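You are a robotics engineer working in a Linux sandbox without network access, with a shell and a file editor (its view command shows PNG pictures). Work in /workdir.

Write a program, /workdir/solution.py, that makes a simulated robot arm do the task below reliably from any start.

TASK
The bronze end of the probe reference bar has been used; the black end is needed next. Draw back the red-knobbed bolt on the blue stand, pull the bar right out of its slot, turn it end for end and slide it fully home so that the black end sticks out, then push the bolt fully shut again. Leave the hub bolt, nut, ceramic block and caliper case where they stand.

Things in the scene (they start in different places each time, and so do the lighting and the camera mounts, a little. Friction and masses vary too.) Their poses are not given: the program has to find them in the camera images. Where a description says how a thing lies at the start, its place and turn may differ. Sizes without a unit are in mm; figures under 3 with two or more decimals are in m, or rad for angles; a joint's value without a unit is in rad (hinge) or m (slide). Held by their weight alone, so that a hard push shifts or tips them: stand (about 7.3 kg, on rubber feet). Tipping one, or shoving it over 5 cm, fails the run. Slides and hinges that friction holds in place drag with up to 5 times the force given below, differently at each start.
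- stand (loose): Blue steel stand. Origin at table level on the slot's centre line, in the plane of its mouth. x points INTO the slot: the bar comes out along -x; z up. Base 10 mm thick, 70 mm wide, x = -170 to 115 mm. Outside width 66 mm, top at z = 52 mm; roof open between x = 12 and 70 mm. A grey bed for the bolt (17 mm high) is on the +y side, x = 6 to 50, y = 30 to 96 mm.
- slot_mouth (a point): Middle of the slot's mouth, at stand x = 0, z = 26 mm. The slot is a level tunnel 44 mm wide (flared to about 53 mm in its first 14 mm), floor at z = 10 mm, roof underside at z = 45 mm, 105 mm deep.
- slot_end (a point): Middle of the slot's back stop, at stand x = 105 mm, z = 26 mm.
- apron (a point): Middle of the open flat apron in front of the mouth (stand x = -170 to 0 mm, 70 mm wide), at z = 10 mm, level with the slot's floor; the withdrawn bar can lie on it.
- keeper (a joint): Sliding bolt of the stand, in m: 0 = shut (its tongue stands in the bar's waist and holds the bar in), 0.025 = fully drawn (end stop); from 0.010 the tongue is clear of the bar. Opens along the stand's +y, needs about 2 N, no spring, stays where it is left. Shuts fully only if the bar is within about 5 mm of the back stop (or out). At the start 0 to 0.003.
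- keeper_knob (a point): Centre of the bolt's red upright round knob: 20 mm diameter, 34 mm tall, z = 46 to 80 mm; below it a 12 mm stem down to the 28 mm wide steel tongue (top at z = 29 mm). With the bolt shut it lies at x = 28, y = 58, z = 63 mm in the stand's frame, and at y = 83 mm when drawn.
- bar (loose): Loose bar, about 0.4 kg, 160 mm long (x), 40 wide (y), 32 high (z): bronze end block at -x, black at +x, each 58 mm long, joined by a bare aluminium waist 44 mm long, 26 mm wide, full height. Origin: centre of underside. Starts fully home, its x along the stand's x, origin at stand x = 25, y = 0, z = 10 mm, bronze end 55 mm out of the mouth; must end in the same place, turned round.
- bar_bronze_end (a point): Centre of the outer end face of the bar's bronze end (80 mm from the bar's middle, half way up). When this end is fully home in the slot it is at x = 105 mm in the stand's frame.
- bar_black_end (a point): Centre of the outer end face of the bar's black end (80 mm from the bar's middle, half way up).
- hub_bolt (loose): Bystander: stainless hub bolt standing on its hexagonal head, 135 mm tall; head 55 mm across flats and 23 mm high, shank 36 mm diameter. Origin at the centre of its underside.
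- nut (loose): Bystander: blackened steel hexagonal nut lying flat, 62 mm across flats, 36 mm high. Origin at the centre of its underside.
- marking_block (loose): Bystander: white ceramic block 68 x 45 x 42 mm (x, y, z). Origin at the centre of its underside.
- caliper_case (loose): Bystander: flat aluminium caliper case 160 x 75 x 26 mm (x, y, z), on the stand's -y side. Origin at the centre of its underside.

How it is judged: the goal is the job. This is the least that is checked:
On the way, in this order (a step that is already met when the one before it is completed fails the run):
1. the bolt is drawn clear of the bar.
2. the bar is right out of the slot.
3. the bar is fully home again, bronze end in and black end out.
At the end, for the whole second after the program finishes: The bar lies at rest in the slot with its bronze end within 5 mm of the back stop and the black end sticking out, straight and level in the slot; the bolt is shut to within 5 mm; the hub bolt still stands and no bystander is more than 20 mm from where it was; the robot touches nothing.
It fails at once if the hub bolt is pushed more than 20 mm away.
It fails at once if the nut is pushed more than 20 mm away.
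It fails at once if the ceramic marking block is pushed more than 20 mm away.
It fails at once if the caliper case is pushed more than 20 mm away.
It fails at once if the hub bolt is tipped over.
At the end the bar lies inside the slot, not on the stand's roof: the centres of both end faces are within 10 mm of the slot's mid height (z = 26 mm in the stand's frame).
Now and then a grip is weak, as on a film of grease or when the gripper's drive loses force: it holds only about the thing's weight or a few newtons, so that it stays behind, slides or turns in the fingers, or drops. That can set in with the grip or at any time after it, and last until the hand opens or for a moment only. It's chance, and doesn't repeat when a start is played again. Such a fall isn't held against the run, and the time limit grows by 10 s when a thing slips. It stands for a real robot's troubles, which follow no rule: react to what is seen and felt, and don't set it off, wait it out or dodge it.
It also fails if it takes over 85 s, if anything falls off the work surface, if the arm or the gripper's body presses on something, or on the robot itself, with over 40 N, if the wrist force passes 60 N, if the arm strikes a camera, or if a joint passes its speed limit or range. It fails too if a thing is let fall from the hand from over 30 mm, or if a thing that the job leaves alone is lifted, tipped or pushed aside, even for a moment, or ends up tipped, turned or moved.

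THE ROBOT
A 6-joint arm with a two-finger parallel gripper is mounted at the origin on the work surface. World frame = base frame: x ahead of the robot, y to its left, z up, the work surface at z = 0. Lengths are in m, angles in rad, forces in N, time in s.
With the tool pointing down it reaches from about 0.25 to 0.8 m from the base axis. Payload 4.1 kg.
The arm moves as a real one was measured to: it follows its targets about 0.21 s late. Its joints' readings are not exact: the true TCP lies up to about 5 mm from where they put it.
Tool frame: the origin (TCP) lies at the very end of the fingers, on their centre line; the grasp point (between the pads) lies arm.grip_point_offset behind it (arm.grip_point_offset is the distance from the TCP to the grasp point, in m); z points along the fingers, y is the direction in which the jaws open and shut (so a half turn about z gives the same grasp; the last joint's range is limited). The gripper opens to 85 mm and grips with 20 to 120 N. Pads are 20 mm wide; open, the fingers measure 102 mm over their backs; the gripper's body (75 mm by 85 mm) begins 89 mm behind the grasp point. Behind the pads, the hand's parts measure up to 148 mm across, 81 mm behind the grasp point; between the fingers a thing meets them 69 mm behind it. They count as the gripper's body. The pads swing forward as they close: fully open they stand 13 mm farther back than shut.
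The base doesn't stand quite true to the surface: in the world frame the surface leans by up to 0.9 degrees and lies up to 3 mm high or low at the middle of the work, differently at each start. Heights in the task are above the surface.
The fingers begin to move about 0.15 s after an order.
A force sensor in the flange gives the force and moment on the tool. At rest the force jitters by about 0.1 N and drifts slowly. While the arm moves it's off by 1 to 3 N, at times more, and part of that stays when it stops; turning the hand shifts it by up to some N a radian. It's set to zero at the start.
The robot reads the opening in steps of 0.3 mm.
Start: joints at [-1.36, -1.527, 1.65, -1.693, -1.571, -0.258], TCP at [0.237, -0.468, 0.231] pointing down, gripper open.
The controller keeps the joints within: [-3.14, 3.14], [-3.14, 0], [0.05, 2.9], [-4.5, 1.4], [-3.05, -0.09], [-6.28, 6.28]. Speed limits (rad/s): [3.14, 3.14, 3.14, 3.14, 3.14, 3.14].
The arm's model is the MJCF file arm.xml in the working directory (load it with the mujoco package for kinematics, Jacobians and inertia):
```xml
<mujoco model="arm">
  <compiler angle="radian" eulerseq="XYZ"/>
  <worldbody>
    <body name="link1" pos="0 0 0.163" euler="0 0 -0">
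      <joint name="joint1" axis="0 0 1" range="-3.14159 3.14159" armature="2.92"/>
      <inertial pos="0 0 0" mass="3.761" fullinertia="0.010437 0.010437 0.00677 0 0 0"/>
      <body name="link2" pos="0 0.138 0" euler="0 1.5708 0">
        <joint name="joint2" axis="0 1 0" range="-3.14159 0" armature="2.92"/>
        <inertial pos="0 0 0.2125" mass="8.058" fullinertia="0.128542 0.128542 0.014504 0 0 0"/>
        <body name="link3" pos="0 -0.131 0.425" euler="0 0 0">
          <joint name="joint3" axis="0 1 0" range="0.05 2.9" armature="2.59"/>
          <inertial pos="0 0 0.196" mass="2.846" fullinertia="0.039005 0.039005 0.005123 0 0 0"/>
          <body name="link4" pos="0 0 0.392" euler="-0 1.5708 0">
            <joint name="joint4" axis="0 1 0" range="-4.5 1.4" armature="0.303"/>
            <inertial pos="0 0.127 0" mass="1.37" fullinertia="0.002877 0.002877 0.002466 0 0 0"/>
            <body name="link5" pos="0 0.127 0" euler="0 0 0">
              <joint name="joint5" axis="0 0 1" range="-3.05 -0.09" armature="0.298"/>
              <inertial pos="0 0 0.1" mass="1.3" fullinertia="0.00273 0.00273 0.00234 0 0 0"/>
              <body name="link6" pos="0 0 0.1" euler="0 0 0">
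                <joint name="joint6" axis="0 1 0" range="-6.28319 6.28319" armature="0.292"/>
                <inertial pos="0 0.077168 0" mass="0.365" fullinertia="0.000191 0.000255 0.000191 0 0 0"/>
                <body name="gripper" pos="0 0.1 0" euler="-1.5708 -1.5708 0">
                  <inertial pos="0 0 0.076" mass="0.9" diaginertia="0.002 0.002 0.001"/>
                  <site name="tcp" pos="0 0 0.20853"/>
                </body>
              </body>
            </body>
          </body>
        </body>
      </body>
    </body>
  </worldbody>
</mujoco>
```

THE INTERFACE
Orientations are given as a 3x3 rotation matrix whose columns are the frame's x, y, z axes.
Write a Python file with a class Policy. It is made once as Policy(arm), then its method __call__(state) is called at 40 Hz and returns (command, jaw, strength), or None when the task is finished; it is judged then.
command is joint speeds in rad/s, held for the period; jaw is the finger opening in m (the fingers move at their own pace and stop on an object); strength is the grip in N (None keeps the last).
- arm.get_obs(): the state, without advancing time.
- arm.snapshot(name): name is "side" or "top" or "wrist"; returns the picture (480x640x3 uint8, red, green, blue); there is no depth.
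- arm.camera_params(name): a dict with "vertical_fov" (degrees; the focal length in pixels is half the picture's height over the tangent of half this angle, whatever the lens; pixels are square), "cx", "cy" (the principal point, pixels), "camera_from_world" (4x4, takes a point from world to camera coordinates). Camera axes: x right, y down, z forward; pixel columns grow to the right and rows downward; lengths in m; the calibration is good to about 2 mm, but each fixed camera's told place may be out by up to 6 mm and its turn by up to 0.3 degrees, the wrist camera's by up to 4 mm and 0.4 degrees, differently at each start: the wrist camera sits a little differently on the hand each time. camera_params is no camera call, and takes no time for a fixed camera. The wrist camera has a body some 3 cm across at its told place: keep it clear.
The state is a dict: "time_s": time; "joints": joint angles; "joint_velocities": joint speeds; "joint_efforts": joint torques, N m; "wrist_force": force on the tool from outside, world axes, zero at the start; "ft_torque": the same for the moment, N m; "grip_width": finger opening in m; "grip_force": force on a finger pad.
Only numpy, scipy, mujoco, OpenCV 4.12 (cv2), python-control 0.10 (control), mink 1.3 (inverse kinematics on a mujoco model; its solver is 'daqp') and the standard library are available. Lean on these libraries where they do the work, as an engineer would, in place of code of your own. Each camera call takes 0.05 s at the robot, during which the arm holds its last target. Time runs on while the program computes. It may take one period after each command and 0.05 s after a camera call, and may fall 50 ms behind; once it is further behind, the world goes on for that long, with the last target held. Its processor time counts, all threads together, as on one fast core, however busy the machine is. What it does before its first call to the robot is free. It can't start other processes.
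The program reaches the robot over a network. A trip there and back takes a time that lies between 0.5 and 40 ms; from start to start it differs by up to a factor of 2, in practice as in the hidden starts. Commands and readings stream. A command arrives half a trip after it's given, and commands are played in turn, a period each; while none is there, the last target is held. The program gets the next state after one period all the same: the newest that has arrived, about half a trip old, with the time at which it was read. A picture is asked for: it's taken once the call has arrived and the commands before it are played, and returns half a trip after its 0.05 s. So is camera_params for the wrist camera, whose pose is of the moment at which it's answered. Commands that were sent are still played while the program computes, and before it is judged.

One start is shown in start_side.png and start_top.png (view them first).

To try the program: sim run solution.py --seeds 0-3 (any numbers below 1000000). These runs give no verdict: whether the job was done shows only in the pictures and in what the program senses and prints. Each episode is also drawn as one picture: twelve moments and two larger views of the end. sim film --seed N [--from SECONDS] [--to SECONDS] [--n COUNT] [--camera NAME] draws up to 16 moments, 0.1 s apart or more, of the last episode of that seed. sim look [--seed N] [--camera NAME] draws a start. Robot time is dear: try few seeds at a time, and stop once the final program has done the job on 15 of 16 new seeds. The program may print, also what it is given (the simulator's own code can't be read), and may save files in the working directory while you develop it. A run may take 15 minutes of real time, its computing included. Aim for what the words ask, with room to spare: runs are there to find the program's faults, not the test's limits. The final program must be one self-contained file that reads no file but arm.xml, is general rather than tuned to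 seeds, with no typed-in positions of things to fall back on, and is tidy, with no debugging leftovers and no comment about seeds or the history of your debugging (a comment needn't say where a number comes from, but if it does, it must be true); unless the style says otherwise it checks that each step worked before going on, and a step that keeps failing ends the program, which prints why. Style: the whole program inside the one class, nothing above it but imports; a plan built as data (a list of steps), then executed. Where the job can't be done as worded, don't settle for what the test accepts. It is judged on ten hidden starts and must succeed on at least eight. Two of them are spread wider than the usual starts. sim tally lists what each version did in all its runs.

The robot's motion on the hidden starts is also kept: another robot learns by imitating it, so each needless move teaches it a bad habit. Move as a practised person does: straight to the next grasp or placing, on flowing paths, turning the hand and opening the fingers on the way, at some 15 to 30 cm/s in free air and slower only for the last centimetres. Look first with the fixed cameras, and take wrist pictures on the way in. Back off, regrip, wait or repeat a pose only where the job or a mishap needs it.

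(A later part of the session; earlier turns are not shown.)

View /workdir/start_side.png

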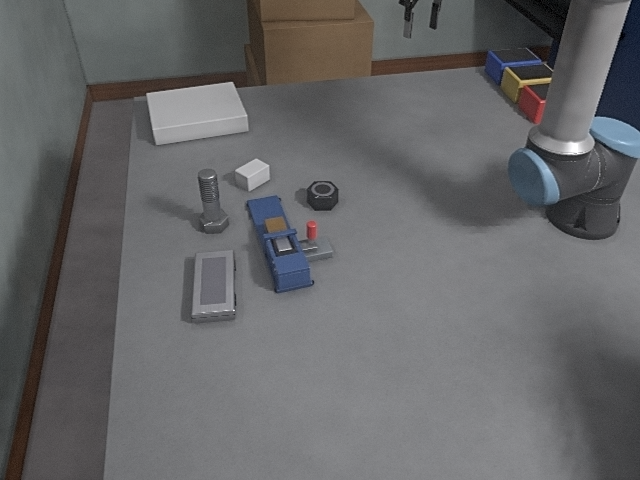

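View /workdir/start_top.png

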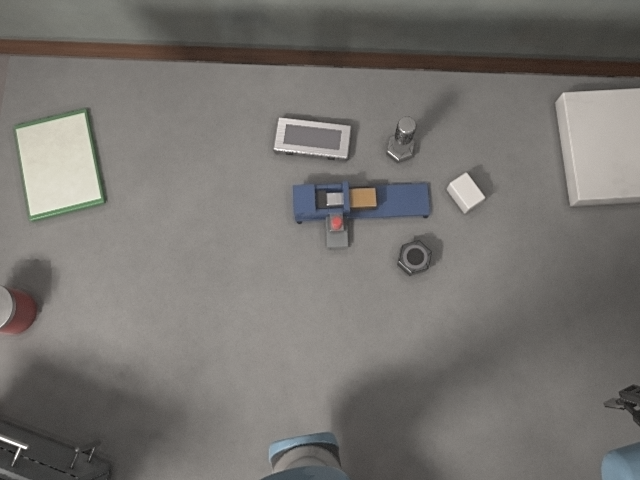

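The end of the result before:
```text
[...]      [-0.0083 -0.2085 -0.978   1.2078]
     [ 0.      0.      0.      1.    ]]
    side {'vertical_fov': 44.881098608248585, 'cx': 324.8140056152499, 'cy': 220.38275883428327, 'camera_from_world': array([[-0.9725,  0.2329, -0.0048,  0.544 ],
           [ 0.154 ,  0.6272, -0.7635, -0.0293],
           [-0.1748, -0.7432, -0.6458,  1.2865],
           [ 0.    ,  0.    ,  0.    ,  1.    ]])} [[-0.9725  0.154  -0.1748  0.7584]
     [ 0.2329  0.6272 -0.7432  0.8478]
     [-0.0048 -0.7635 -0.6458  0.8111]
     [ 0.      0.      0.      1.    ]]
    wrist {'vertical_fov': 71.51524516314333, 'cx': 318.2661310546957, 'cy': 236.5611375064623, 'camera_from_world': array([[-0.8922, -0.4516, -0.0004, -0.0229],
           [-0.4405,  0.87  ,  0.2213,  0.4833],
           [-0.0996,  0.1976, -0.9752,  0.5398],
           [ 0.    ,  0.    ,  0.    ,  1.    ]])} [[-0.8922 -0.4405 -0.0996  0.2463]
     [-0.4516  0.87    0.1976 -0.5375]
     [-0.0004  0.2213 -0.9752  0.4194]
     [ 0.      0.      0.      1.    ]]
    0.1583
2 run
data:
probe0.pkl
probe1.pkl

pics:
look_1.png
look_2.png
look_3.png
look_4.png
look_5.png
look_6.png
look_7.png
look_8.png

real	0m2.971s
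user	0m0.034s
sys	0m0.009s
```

```bash
cd /workdir; python -c "
import cv2,numpy as np,pickle,mujoco
np.set_printoptions(precision=4,suppress=True)
o=[]
for k in (0,1):
    d=pickle.load(open(f'data/probe{k}.pkl','rb'))
    r=[]
    for n in ('top','side'):
        im=d[n]; h=cv2.cvtColor(im,cv2.COLOR_RGB2HSV)
        m=((h[...,0]>100)&(h[...,0]<125)&(h[...,1]>100)).astype(np.uint8)
        m[:,450:]=0
        y,x=np.median(np.argwhere(m),0).astype(int)
        r.append(cv2.resize(im[y-80:y+80,x-110:x+110,::-1],None,fx=4,fy=4,interpolation=cv2.INTER_CUBIC))
    o.append(np.hstack(r))
cv2.imwrite('m.png',np.vstack(o))
m=mujoco.MjModel.from_xml_path('arm.xml');D=mujoco.MjData(m);D.qpos[:]=d['st']['joints'];mujoco.mj_forward(m,D)
T=np.eye(4);T[:3,:3]=D.site_xmat[0].reshape(3,3);T[:3,3]=D.site_xpos[0];print(T)
print(np.linalg.inv(T)@np.linalg.inv(d['wrist_p']['camera_from_world']))
"; for s in $(seq 6 35); do sim look --seed $s --camera top >/dev/null; done; ls pics | wc -l; sim tally
```

View /workdir/m.png

```text
[[ 0.4518 -0.8921 -0.      0.2372]
 [-0.8921 -0.4518  0.0001 -0.4683]
 [-0.0001 -0.     -1.      0.2311]
 [ 0.      0.      0.      1.    ]]
[[-0.0002 -0.9752 -0.2212  0.0658]
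 [ 1.     -0.0001 -0.0004  0.0231]
 [ 0.0004 -0.2212  0.9752 -0.1883]
 [ 0.      0.      0.      1.    ]]
38
version 1, probe.py: 2 runs, on seeds 0-1; peak wrist force 0 N, highest fall 0 mm, largest shift of a thing to be left alone 0 mm
The program as it stands hasn't run.
```

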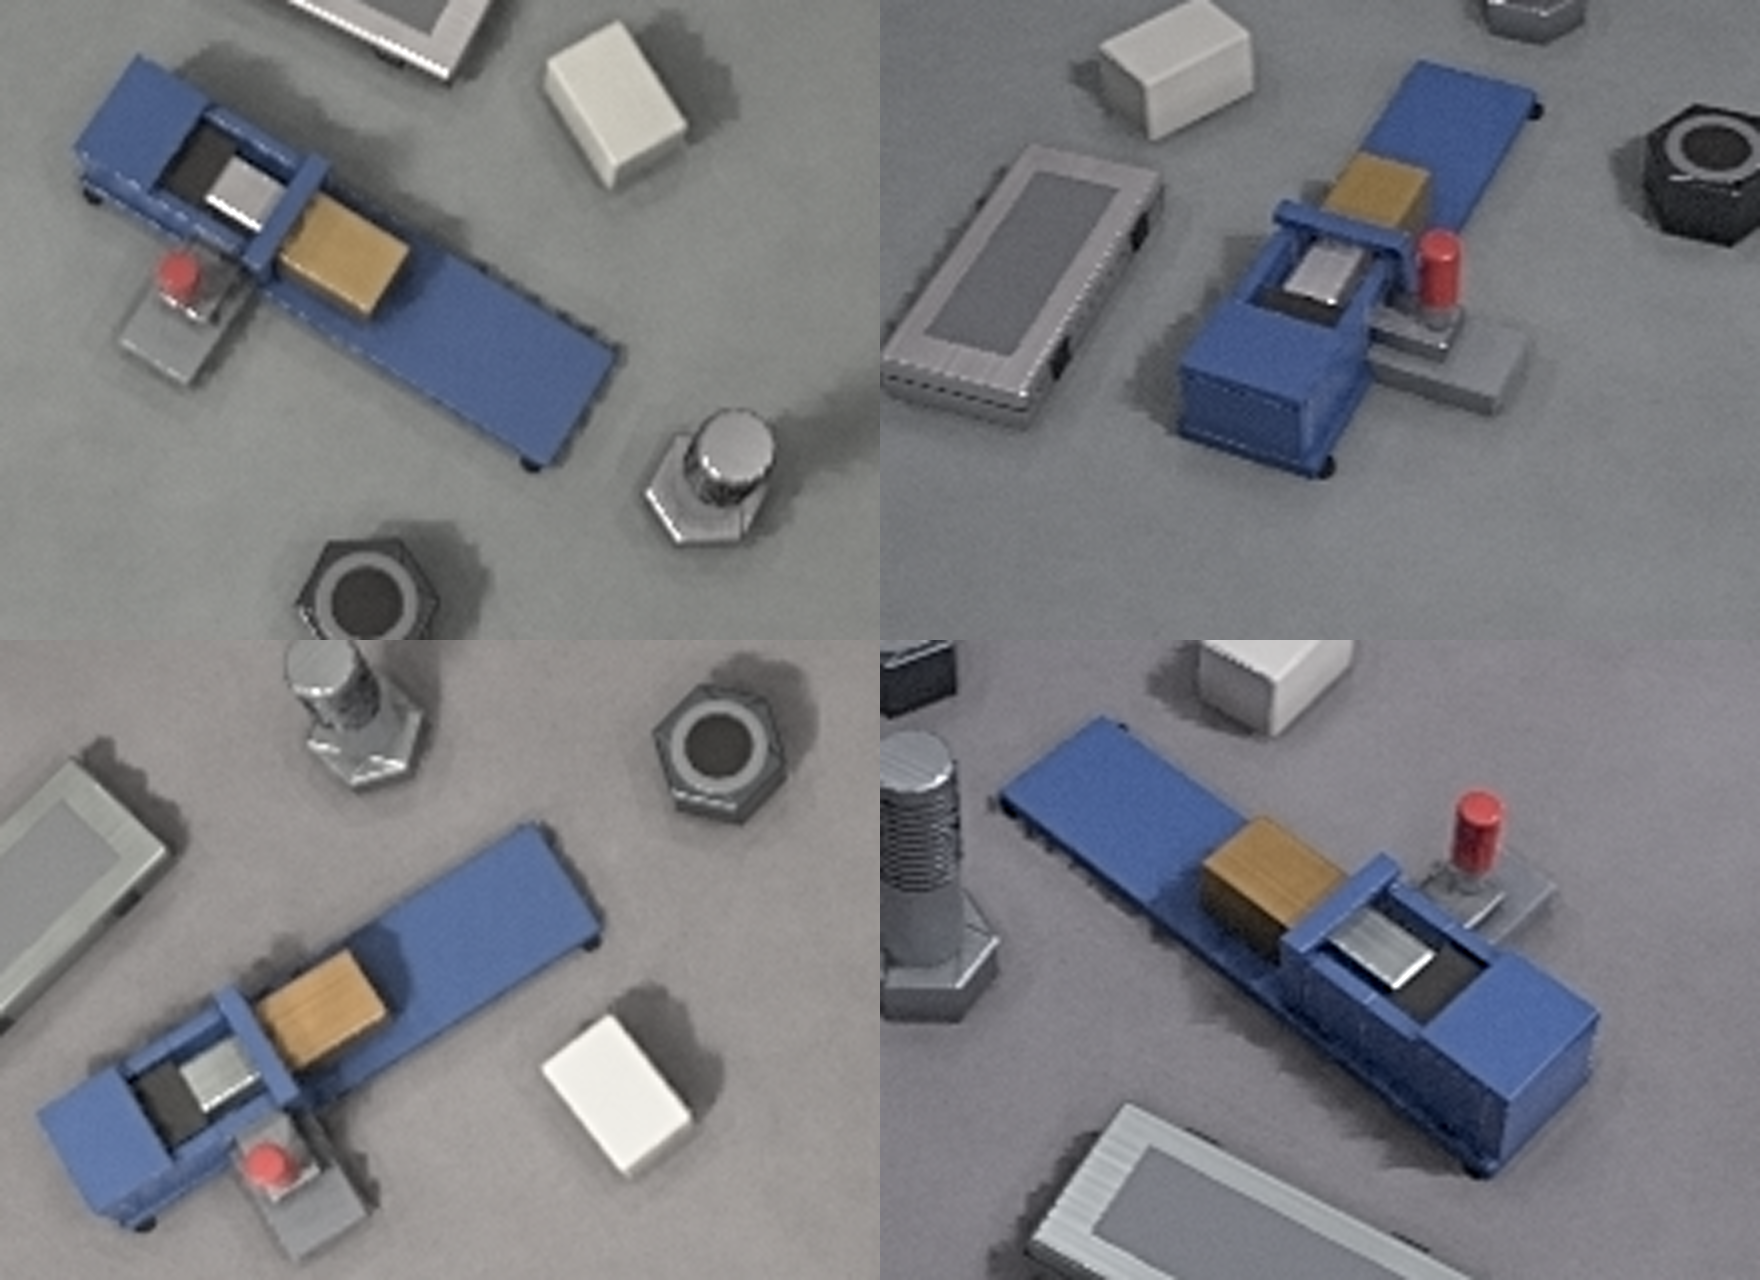

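```bash
cd /workdir; cat > rect.py <<'E'
import cv2,numpy as np
tiles=[]
for i in list(range(1,7))+list(range(9,39)):
    im=cv2.imread(f'pics/look_{i}.png'); h=cv2.cvtColor(im,cv2.COLOR_BGR2HSV)
    m=((h[...,0]>100)&(h[...,0]<125)&(h[...,1]>100)).astype(np.uint8)
    m=cv2.morphologyEx(m,cv2.MORPH_CLOSE,np.ones((7,7)))
    n,l,st,c=cv2.connectedComponentsWithStats(m); k=1+st[1:,4].argmax()
    P=np.argwhere(l==k)[:,::-1].astype(np.float32)
    (cx,cy),(w,hh),a=cv2.minAreaRect(P)
    a=np.radians(a+(90 if hh>w else 0)); u=np.array([np.cos(a),np.sin(a)]); u*=-np.sign(u[0]); L=max(w,hh)
    s=L/288; v=np.array([u[1],-u[0]])
    o=np.array([cx,cy])+u*s*29
    print(i,round(np.degrees(np.arctan2(-u[1],-u[0]))),o.round(),round(1/s,2),end=' | ')
    A=np.c_[-u*s*1.4,v*s*1.4,o+u*s*130-v*s*200]
    t=cv2.warpAffine(im,A,(310,286),flags=cv2.WARP_INVERSE_MAP|cv2.INTER_CUBIC)
    cv2.circle(t,(int(222/1.4),int(200/1.4)),int(82.5/1.4),(0,255,255),1)
    tiles.append(t)
cv2.imwrite('m.png',np.vstack([np.hstack(tiles[i:i+6]) for i in range(0,36,6)]))
E
python rect.py
```

View /workdir/m.png

```text
1 32 [343. 242.] 5.64 | 2 -33 [237. 266.] 5.22 | 3 22 [338. 234.] 5.82 | 4 -3 [404. 230.] 6.1 | 5 -61 [303. 228.] 9.6 | 6 16 [317. 298.] 5.5 | 
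Traceback (most recent call last):
  File "/workdir/rect.py", line 13, in <module>
    print(i,round(np.degrees(np.arctan2(-u[1],-u[0]))),o.round(),round(1/s,2),end=' | ')
                                                                       ~^~
ZeroDivisionError: float division by zero
```

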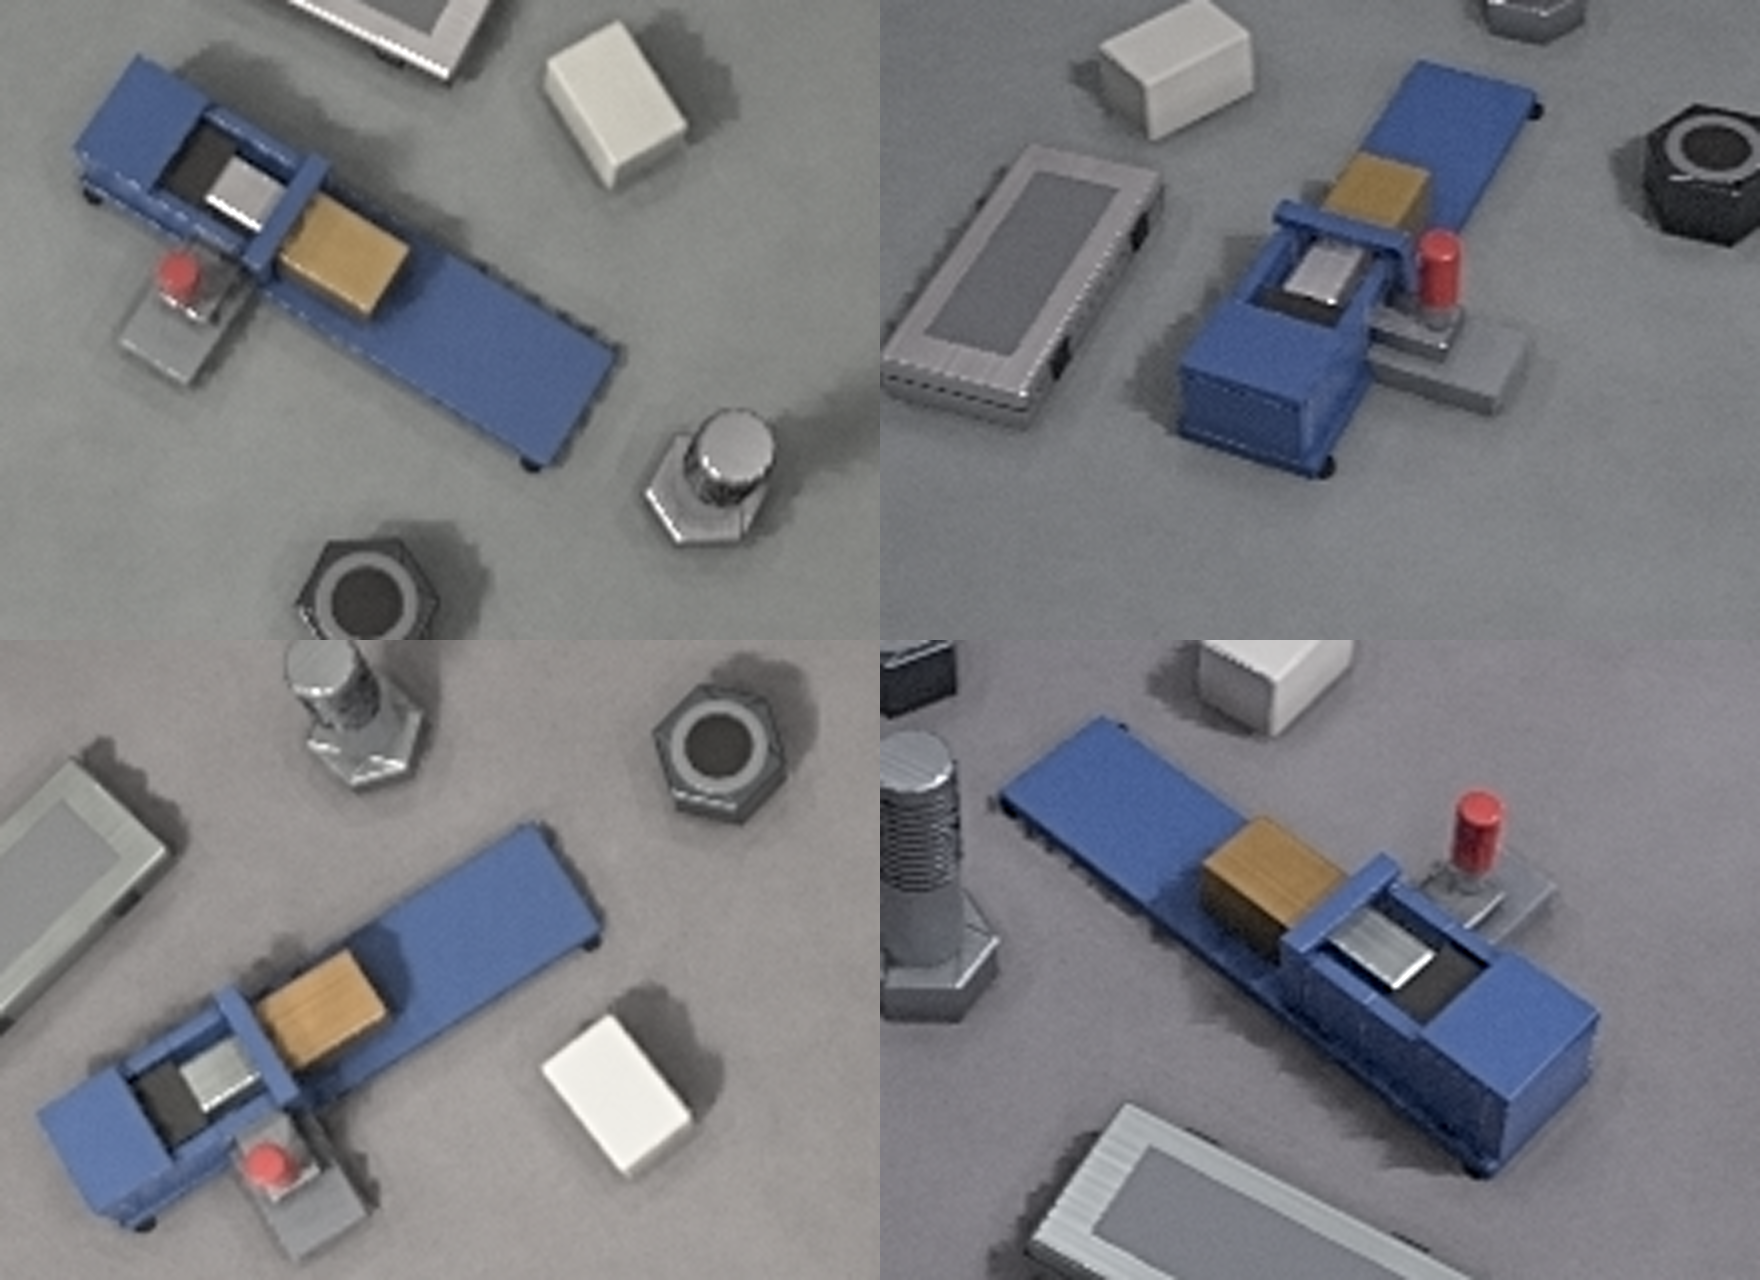

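```bash
cd /workdir; python - <<'E'
import cv2,numpy as np
for i in list(range(1,7))+list(range(9,39)):
    im=cv2.imread(f'pics/look_{i}.png'); h=cv2.cvtColor(im,cv2.COLOR_BGR2HSV)[:400,:580]
    o=[]
    for lo,hi,s in ((100,125,60),(8,28,80),(170,186,100)):
        H=h[...,0].astype(int);H=np.where(H<7,H+180,H)
        m=((H>lo)&(H<hi)&(h[...,1]>s)&(h[...,2]>40)); m[:,:80]=0
        o.append((int(m.sum()),np.percentile(h[m],[20,50,80],axis=0).astype(int).T.tolist()))
    print(i,o)
E
sed -i 's/h\[...,1\]>100/h[...,1]>65/; s/^    m=cv2.morph/    m[420:]=0;m[:,590:]=0\n    m=cv2.morph/' rect.py; python rect.py
```

View /workdir/m.png

```text
1 [(3518, [[110, 110, 111], [83, 101, 105], [109, 130, 134]]), (409, [[18, 18, 18], [95, 108, 111], [156, 166, 169]]), (62, [[0, 0, 1], [107, 117, 128], [147, 164, 173]])]
2 [(3638, [[110, 110, 111], [83, 100, 106], [119, 152, 157]]), (453, [[16, 16, 17], [96, 109, 114], [172, 185, 189]]), (68, [[1, 1, 1], [110, 118, 127], [168, 202, 215]])]
3 [(3214, [[111, 111, 112], [79, 92, 102], [79, 100, 106]]), (469, [[17, 17, 17], [93, 109, 113], [117, 160, 167]]), (45, [[0, 1, 1], [105, 111, 117], [123, 141, 149]])]
4 [(3302, [[110, 111, 111], [82, 94, 106], [77, 114, 119]]), (410, [[18, 18, 18], [94, 107, 111], [144, 150, 155]]), (48, [[0, 1, 1], [105, 110, 120], [133, 146, 151]])]
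5 [(3247, [[110, 110, 110], [76, 84, 91], [93, 111, 117]]), (408, [[18, 18, 18], [95, 111, 114], [144, 153, 157]]), (57, [[0, 1, 1], [107, 117, 127], [127, 136, 141]])]
6 [(3652, [[111, 111, 111], [82, 99, 104], [96, 123, 128]]), (426, [[18, 19, 19], [98, 109, 112], [144, 147, 151]]), (52, [[0, 0, 1], [107, 111, 121], [140, 153, 160]])]
9 [(2237, [[111, 111, 112], [64, 67, 74], [80, 84, 105]]), (381, [[18, 18, 18], [92, 100, 102], [106, 109, 111]]), (38, [[0, 1, 1], [108, 114, 121], [130, 135, 138]])]
10 [(3179, [[111, 112, 112], [73, 84, 88], [83, 130, 134]]), (450, [[18, 19, 19], [94, 103, 110], [191, 208, 218]]), (67, [[0, 0, 0], [108, 115, 123], [102, 159, 170]])]
11 [(26636, [[109, 110, 111], [79, 96, 104], [49, 65, 74]]), (5665, [[12, 12, 13], [100, 107, 114], [44, 51, 83]]), (62, [[0, 0, 1], [108, 117, 129], [138, 151, 157]])]
12 [(3060, [[110, 111, 111], [77, 92, 98], [90, 117, 122]]), (395, [[18, 18, 18], [95, 108, 113], [141, 149, 152]]), (49, [[1, 1, 1], [106, 114, 123], [139, 149, 154]])]
13 [(3226, [[111, 111, 111], [74, 90, 95], [104, 117, 120]]), (393, [[17, 17, 18], [96, 107, 109], [145, 152, 154]]), (35, [[0, 0, 0], [104, 111, 119], [136, 141, 144]])]
14 [(4123, [[110, 111, 111], [78, 89, 100], [65, 123, 136]]), (428, [[18, 18, 18], [92, 110, 113], [175, 188, 191]]), (50, [[1, 1, 1], [105, 113, 122], [161, 169, 174]])]
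15 [(3182, [[110, 110, 111], [71, 81, 89], [99, 111, 115]]), (474, [[17, 17, 17], [96, 109, 112], [178, 186, 189]]), (49, [[0, 1, 1], [104, 112, 119], [130, 139, 144]])]
16 [(2758, [[111, 111, 112], [69, 78, 85], [100, 112, 116]]), (416, [[18, 18, 18], [92, 101, 106], [167, 174, 179]]), (23, [[0, 0, 1], [103, 106, 109], [144, 158, 161]])]
17 [(2680, [[111, 111, 112], [65, 72, 85], [100, 114, 123]]), (5565, [[11, 12, 13], [107, 113, 119], [44, 47, 50]]), (62, [[0, 0, 1], [108, 116, 125], [114, 139, 147]])]
18 [(1913, [[111, 111, 111], [64, 66, 68], [129, 131, 133]]), (444, [[17, 17, 17], [92, 105, 108], [181, 196, 200]]), (37, [[1, 1, 1], [104, 107, 110], [153, 166, 171]])]
19 [(3346, [[111, 111, 111], [81, 94, 99], [102, 129, 134]]), (405, [[18, 19, 19], [92, 107, 111], [173, 185, 187]]), (63, [[0, 1, 1], [104, 114, 123], [133, 154, 159]])]
20 [(2972, [[111, 111, 111], [70, 82, 86], [102, 112, 116]]), (409, [[17, 17, 17], [91, 102, 105], [148, 154, 159]]), (41, [[0, 0, 0], [105, 112, 119], [153, 161, 166]])]
21 [(3185, [[111, 111, 111], [76, 87, 90], [91, 101, 122]]), (411, [[18, 18, 18], [96, 110, 113], [162, 168, 172]]), (49, [[1, 1, 1], [105, 114, 123], [163, 172, 178]])]
22 [(2672, [[110, 111, 111], [69, 79, 85], [106, 115, 117]]), (396, [[17, 17, 18], [94, 104, 107], [152, 162, 165]]), (38, [[0, 1, 1], [102, 108, 112], [124, 136, 140]])]
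23 [(3098, [[111, 112, 112], [73, 85, 89], [96, 108, 123]]), (460, [[16, 16, 17], [92, 108, 113], [152, 161, 165]]), (49, [[0, 0, 0], [106, 113, 120], [138, 161, 167]])]
24 [(1908, [[111, 111, 111], [74, 86, 92], [106, 116, 119]]), (447, [[17, 17, 17], [93, 106, 109], [166, 174, 179]]), (23, [[1, 1, 1], [102, 107, 110], [139, 142, 145]])]
25 [(3051, [[110, 111, 112], [70, 86, 100], [81, 127, 135]]), (440, [[19, 20, 20], [92, 102, 105], [220, 230, 234]]), (42, [[0, 0, 0], [105, 108, 114], [137, 170, 179]])]
26 [(3115, [[110, 111, 111], [73, 81, 86], [101, 127, 130]]), (427, [[18, 18, 18], [95, 108, 112], [168, 186, 196]]), (43, [[0, 1, 1], [102, 109, 115], [122, 147, 151]])]
27 [(3173, [[111, 111, 112], [73, 86, 92], [92, 118, 125]]), (361, [[17, 17, 17], [90, 99, 102], [137, 141, 145]]), (52, [[0, 0, 0], [106, 113, 120], [131, 154, 161]])]
28 [(23404, [[111, 112, 113], [68, 75, 82], [54, 57, 61]]), (412, [[18, 18, 19], [91, 101, 104], [197, 210, 216]]), (33, [[0, 0, 0], [104, 110, 116], [161, 168, 172]])]
29 [(2941, [[111, 111, 111], [72, 87, 90], [95, 111, 125]]), (7568, [[11, 11, 12], [95, 103, 112], [53, 59, 63]]), (48, [[0, 0, 1], [105, 115, 122], [122, 135, 141]])]
30 [(3155, [[111, 111, 112], [73, 84, 88], [97, 124, 127]]), (7126, [[11, 12, 12], [99, 112, 121], [51, 56, 60]]), (56, [[0, 0, 0], [108, 113, 122], [115, 157, 163]])]
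31 [(3017, [[110, 110, 111], [70, 80, 87], [90, 113, 119]]), (437, [[18, 19, 19], [93, 107, 110], [152, 163, 165]]), (56, [[0, 1, 1], [109, 114, 119], [122, 161, 170]])]
32 [(3117, [[110, 111, 111], [69, 85, 97], [85, 118, 126]]), (473, [[18, 18, 18], [97, 110, 114], [163, 184, 188]]), (60, [[1, 1, 1], [107, 115, 121], [127, 164, 178]])]
33 [(3295, [[110, 111, 111], [73, 84, 91], [107, 128, 132]]), (391, [[18, 18, 19], [95, 106, 108], [159, 164, 167]]), (50, [[0, 1, 1], [105, 116, 123], [155, 161, 167]])]
34 [(3203, [[110, 111, 111], [75, 84, 94], [109, 138, 144]]), (469, [[16, 17, 17], [95, 109, 115], [173, 192, 196]]), (64, [[0, 0, 1], [106, 115, 127], [167, 184, 194]])]
35 [(3387, [[109, 109, 110], [77, 89, 99], [98, 116, 121]]), (433, [[18, 18, 18], [97, 109, 112], [146, 154, 158]]), (58, [[1, 1, 1], [108, 113, 124], [129, 148, 155]])]
36 [(3657, [[109, 110, 110], [79, 97, 100], [132, 155, 160]]), (444, [[18, 18, 18], [99, 110, 113], [189, 197, 202]]), (52, [[0, 1, 1], [105, 112, 121], [165, 179, 187]])]
37 [(1869, [[112, 112, 113], [66, 70, 73], [105, 112, 114]]), (412, [[16, 16, 16], [91, 104, 107], [150, 157, 159]]), (39, [[0, 0, 0], [104, 111, 118], [142, 148, 152]])]
38 [(2579, [[110, 111, 111], [66, 72, 76], [104, 122, 134]]), (362, [[18, 18, 18], [91, 101, 104], [158, 170, 177]]), (32, [[0, 0, 1], [105, 111, 115], [151, 156, 158]])]
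1 32 [300. 214.] 2.01 | 2 -32 [193. 291.] 1.98 | 3 22 [291. 215.] 2.06 | 4 -4 [353. 232.] 2.09 | 5 33 [335. 243.] 2.08 | 6 9 [264. 291.] 1.98 | 9 9 [369. 296.] 5.78 | 10 25 [266. 230.] 2.02 | 11 0 [235.  40.] 0.49 | 12 -21 [321. 218.] 2.15 | 13 26 [304. 229.] 2.07 | 14 35 [340. 218.] 2.09 | 15 18 [238. 306.] 2.94 | 16 17 [276. 229.] 4.09 | 17 -24 [364. 261.] 2.14 | 18 33 [284. 285.] 7.15 | 19 16 [305. 224.] 2.07 | 20 11 [340. 247.] 3.91 | 21 30 [276. 224.] 2.07 | 22 29 [283. 259.] 4.77 | 23 -2 [343. 201.] 2.15 | 24 18 [362. 263.] 5.09 | 25 -6 [333. 216.] 2.08 | 26 29 [323. 256.] 2.07 | 27 1 [323. 256.] 2.07 | 28 0 [235.  29.] 0.49 | 29 -12 [359. 229.] 2.16 | 30 13 [278. 240.] 2.06 | 31 41 [304. 298.] 4.74 | 32 15 [280. 259.] 2.03 | 33 -5 [326. 293.] 2.04 | 34 -4 [292. 214.] 2.11 | 35 11 [304. 271.] 2.01 | 36 18 [258. 263.] 1.97 | 37 -12 [309. 251.] 5.3 | 38 -29 [363. 205.] 4.85 |
```

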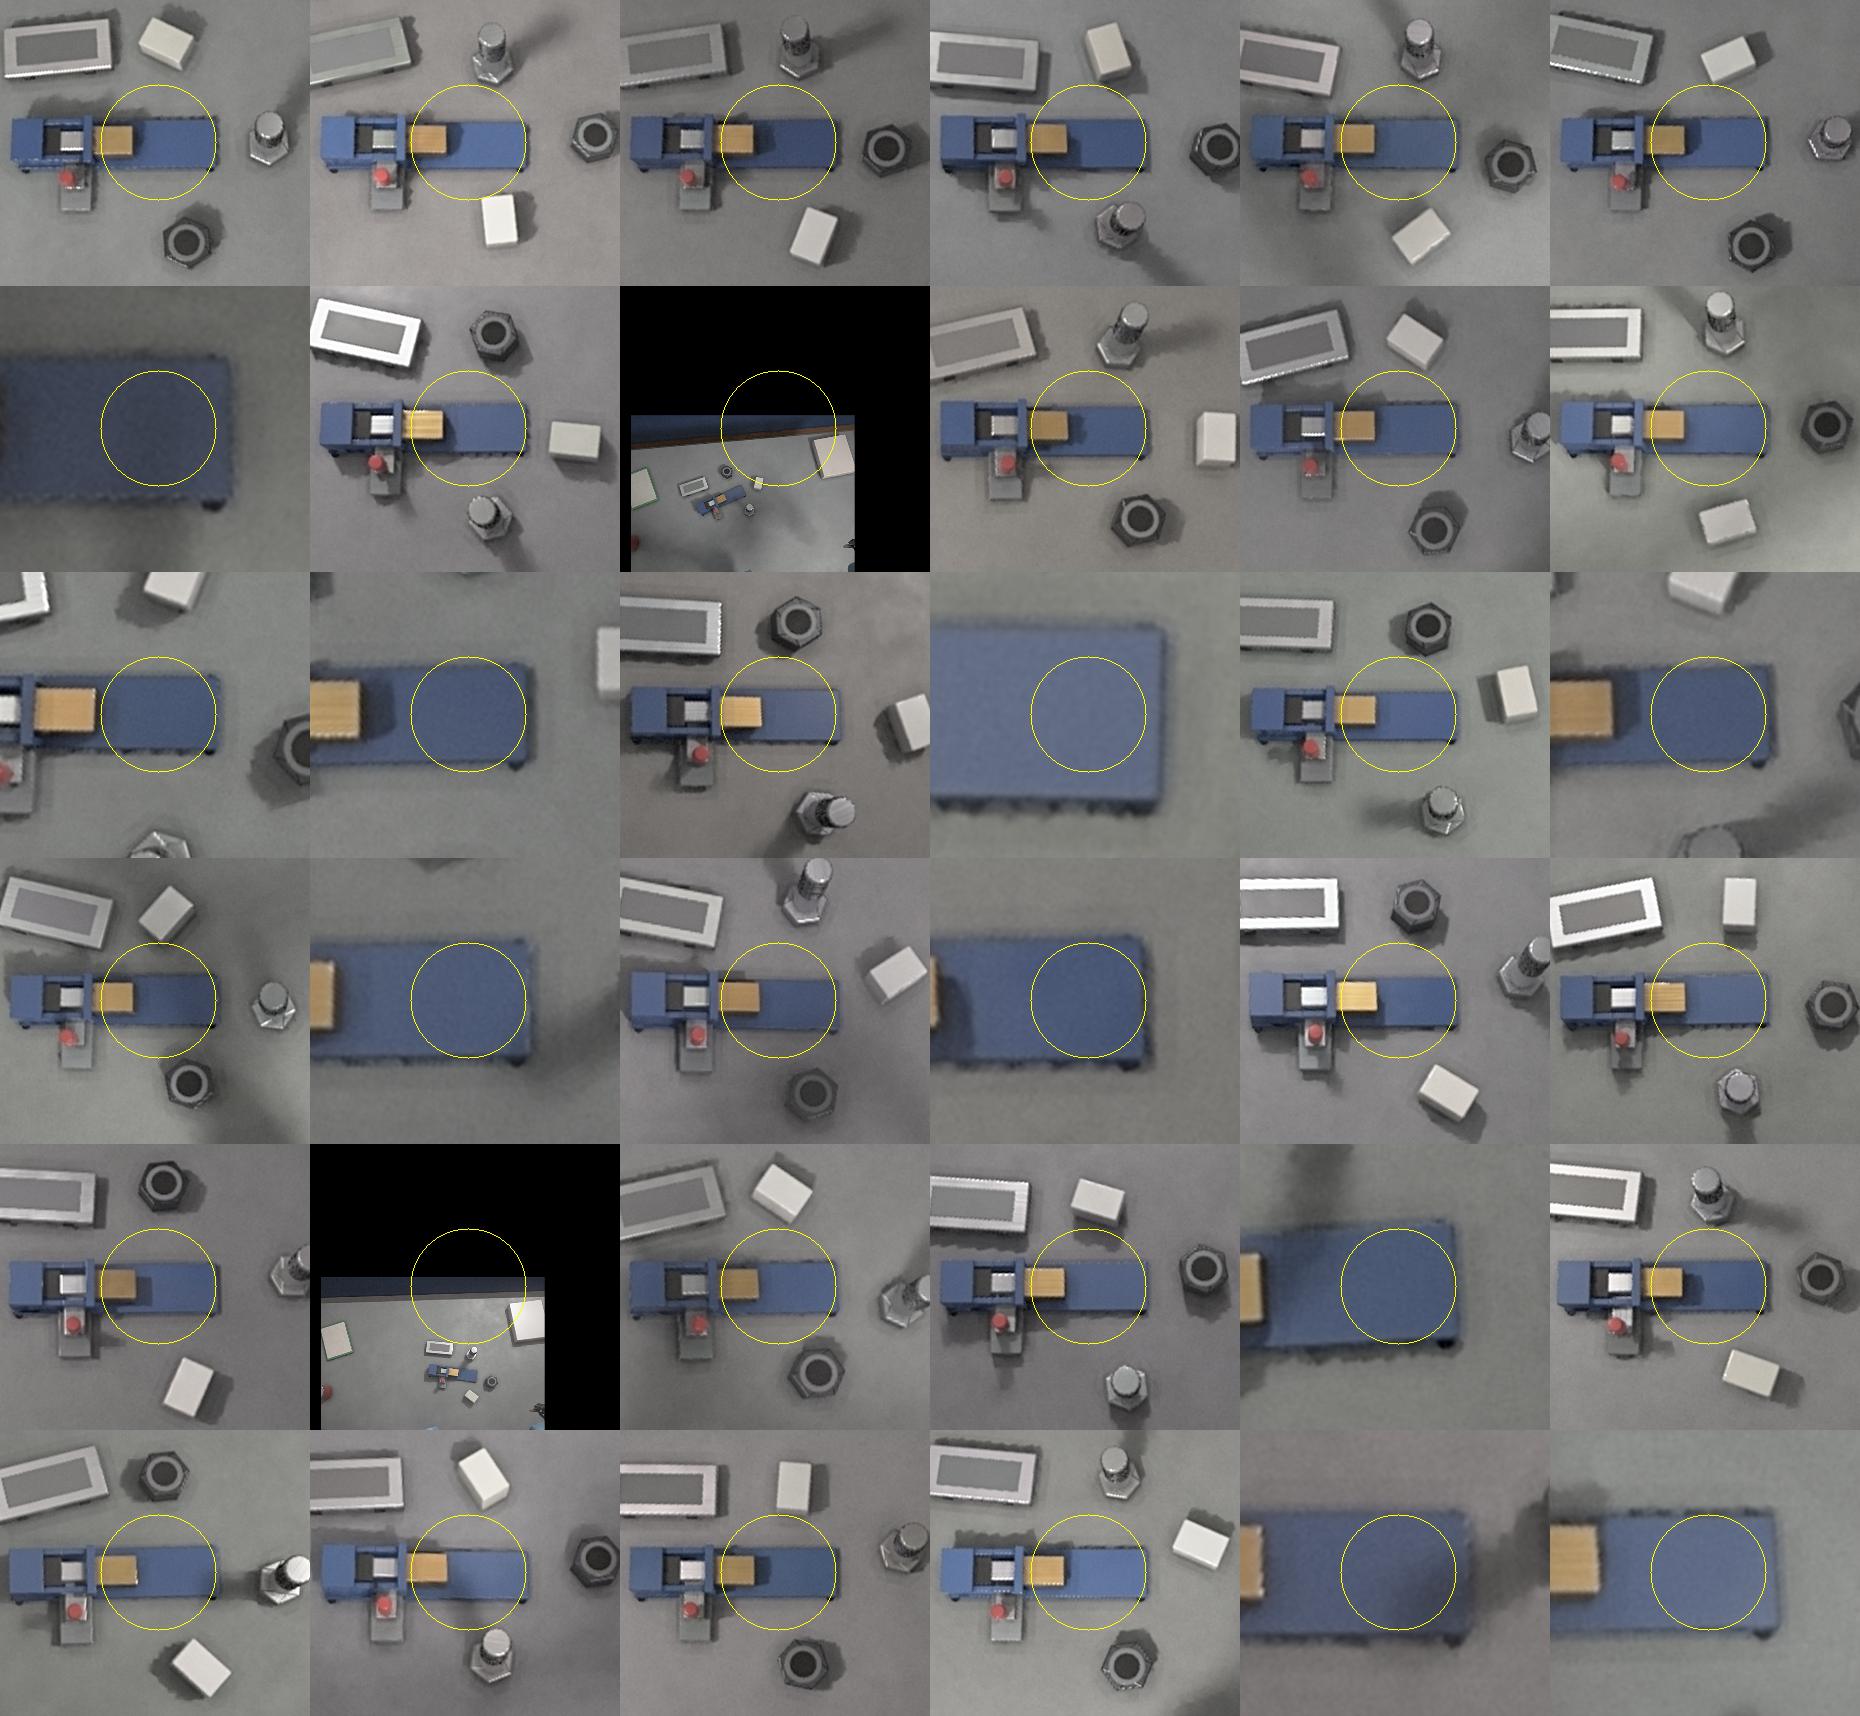

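```bash
cd /workdir; cat > probe2.py <<'E'
import numpy as np, pickle, os, time, cv2, mujoco
from scipy.spatial.transform import Rotation as Rot
class Policy:
    def __init__(s, arm):
        s.arm=arm; s.m=mujoco.MjModel.from_xml_path('arm.xml'); s.d=mujoco.MjData(s.m); s.g=None; s.log=[]; s.pics=[]; s.jaw=0.085
    def fk(s,q):
        s.d.qpos[:]=q; mujoco.mj_kinematics(s.m,s.d); mujoco.mj_comPos(s.m,s.d)
        return s.d.site_xpos[0].copy(), s.d.site_xmat[0].reshape(3,3).copy()
    def __call__(s, st):
        s.st=st
        if s.g is None: s.q=st['joints'].copy(); s.g=s.run()
        s.log.append((st,s.q.copy()))
        return next(s.g,None)
    def step(s,p,yaw):
        R=Rot.from_euler('z',yaw).as_matrix()@np.diag([1,-1,-1.]); q=s.q.copy()
        for _ in range(3):
            p0,R0=s.fk(q); J=np.zeros((6,6)); mujoco.mj_jacSite(s.m,s.d,J[:3],J[3:],0)
            q+=np.linalg.solve(J,np.r_[p-p0,Rot.from_matrix(R@R0.T).as_rotvec()])
        v=(q-s.q)*40; s.q=q; return v,s.jaw,20
    def snap(s,n,tag):
        t0=s.arm.get_obs()['time_s']; im=s.arm.snapshot(n); o=s.arm.get_obs(); p=s.arm.camera_params(n); o2=s.arm.get_obs()
        s.pics.append(dict(n=n,tag=tag,im=im,p=p,t0=t0,o=o,o2=o2,k=len(s.log))); return im,p
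    def go(s,x,T,snaps=()):
        a=s.x.copy(); n=int(T*40); x=np.array(x)
        for i in range(1,n+1):
            u=i/n; s.x=a+(x-a)*(10*u**3-15*u**4+6*u**5)
            yield s.step(s.x[:3],s.x[3])
            if i in [int(k*n) for k in snaps]: s.snap('wrist','moving')
    def wait(s,T):
        for _ in range(int(T*40)): yield np.zeros(6),s.jaw,20
    def run(s):
        im,p=s.snap('top','start'); s.snap('side','start'); s.snap('wrist','start')
        f=im.astype(np.float32); f/=np.median(f[100:400,100:540].reshape(-1,3),0)
        m=((f[...,2]-f[...,0])/(f[...,2]+f[...,0]+.2)>.08).astype(np.uint8); m=cv2.morphologyEx(m,cv2.MORPH_CLOSE,np.ones((7,7)))
        n,l,st,c=cv2.connectedComponentsWithStats(m); C=np.linalg.inv(p['camera_from_world']); F=240/np.tan(np.radians(p['vertical_fov']/2))
        for k in range(1,n):
            if st[k,4]<1000: continue
            P=np.argwhere(l==k)[:,::-1]; r=np.c_[(P-[p['cx'],p['cy']])/F,np.ones(len(P))]@C[:3,:3].T
            W=(C[:3,3]+r*((.02-C[2,3])/r[:,2:]))[:,:2]
            c,(w,h),a=cv2.minAreaRect(W.astype(np.float32)*1000)
            if abs(max(w,h)-290)<25 and abs(min(w,h)-78)<20: break
        a=np.radians(a+(90 if h>w else 0)); u=np.array([np.cos(a),np.sin(a)]); u*=np.sign(u[1]); v=np.array([-u[1],u[0]])
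        o=np.array(c)/1000+u*.029; yaw=np.arctan2(u[1],u[0]); print(o,yaw,w,h)
        S=lambda x,y,z,t: [*(o+u*x+v*y),z,yaw+t]
        p0,R0=s.fk(s.q); s.x=np.r_[p0,np.arctan2(R0[1,0],R0[0,0])]
        pi=np.pi
        yield from s.go(S(.028,.058,.18,-pi),3,(.6,.75,.9)); yield from s.wait(.6); s.snap('wrist','high')
        s.jaw=.045
        yield from s.go(S(.028,.058,.09,-pi),1,(.5,.8)); yield from s.wait(.6); s.snap('wrist','knob')
        yield from s.go(S(-.025,0,.09,-pi),.8,(.5,.9)); s.jaw=.06
        yield from s.go(S(-.025,0,.06,-pi),.5); yield from s.wait(.6); s.snap('wrist','bar')
        yield from s.go(S(-.025,0,.17,-pi),.7);s.jaw=0
        yield from s.go(S(-.1,0,.17,0),2.,(.5,)); yield from s.wait(.4); s.snap('wrist','rev_high'); s.jaw=.04
        yield from s.go(S(-.1,0,.05,0),1.); yield from s.wait(.6); s.snap('wrist','rev'); s.snap('top','rev'); s.snap('side','rev')
        pickle.dump(dict(log=s.log,pics=s.pics,o=o,yaw=yaw),open(f'data/p2_{len(os.listdir("data"))}.pkl','wb'))
E
sim run probe2.py --seeds 1-2; ls data; python - <<'E'
import pickle,cv2,numpy as np
d=pickle.load(open('/workdir/data/p2_2.pkl','rb'))
P=[p for p in d['pics'] if p['n']=='wrist']
print([(p['tag'],round(p['t0'],4),round(p['o']['time_s'],4),round(p['o2']['time_s'],4)) for p in P])
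I=[P[i]['im'][...,::-1] for i in (1,2,4,7,8,10,11,12,13)]
cv2.imwrite('/workdir/m.png',np.vstack([np.hstack(I[i:i+3]) for i in (0,3,6)]))
E
```

View /workdir/m.png

```text
seed 1: ran (14.09 s)
  peaks (forces smoothed over 0.04 s; joint_speed as a share of its limit): {'wrist_N': 1.71, 'joint_speed': 0.89}
  printed:
    [0.49371912 0.27528448] 2.1067045325571643 84.38037872314453 295.36126708984375
seed 2: ran (14.08 s)
  peaks (forces smoothed over 0.04 s; joint_speed as a share of its limit): {'wrist_N': 1.59, 'joint_speed': 0.89}
  printed:
    [0.6583628  0.05423255] 1.0767684264134834 298.3675537109375 82.4860610961914
seed 1 drawn, picture: /workdir/pics/film_4_1.png
seed 2 drawn, picture: /workdir/pics/film_4_2.png
2 run
p2_2.pkl
p2_3.pkl
probe0.pkl
probe1.pkl
[('start', 0.1083, 0.1583, 0.1583), ('moving', 1.9583, 2.0167, 2.0167), ('moving', 2.4667, 2.5167, 2.525), ('moving', 2.975, 3.025, 3.025), ('high', 3.925, 3.9833, 3.9833), ('moving', 4.4833, 4.5417, 4.5417), ('moving', 4.8417, 4.8917, 4.9), ('knob', 5.7, 5.75, 5.75), ('moving', 6.15, 6.2083, 6.2083), ('moving', 6.5083, 6.5583, 6.5667), ('bar', 7.7667, 7.8167, 7.8167), ('moving', 9.5167, 9.575, 9.575), ('rev_high', 10.975, 11.025, 11.0333), ('rev', 12.6333, 12.6833, 12.6833)]
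```

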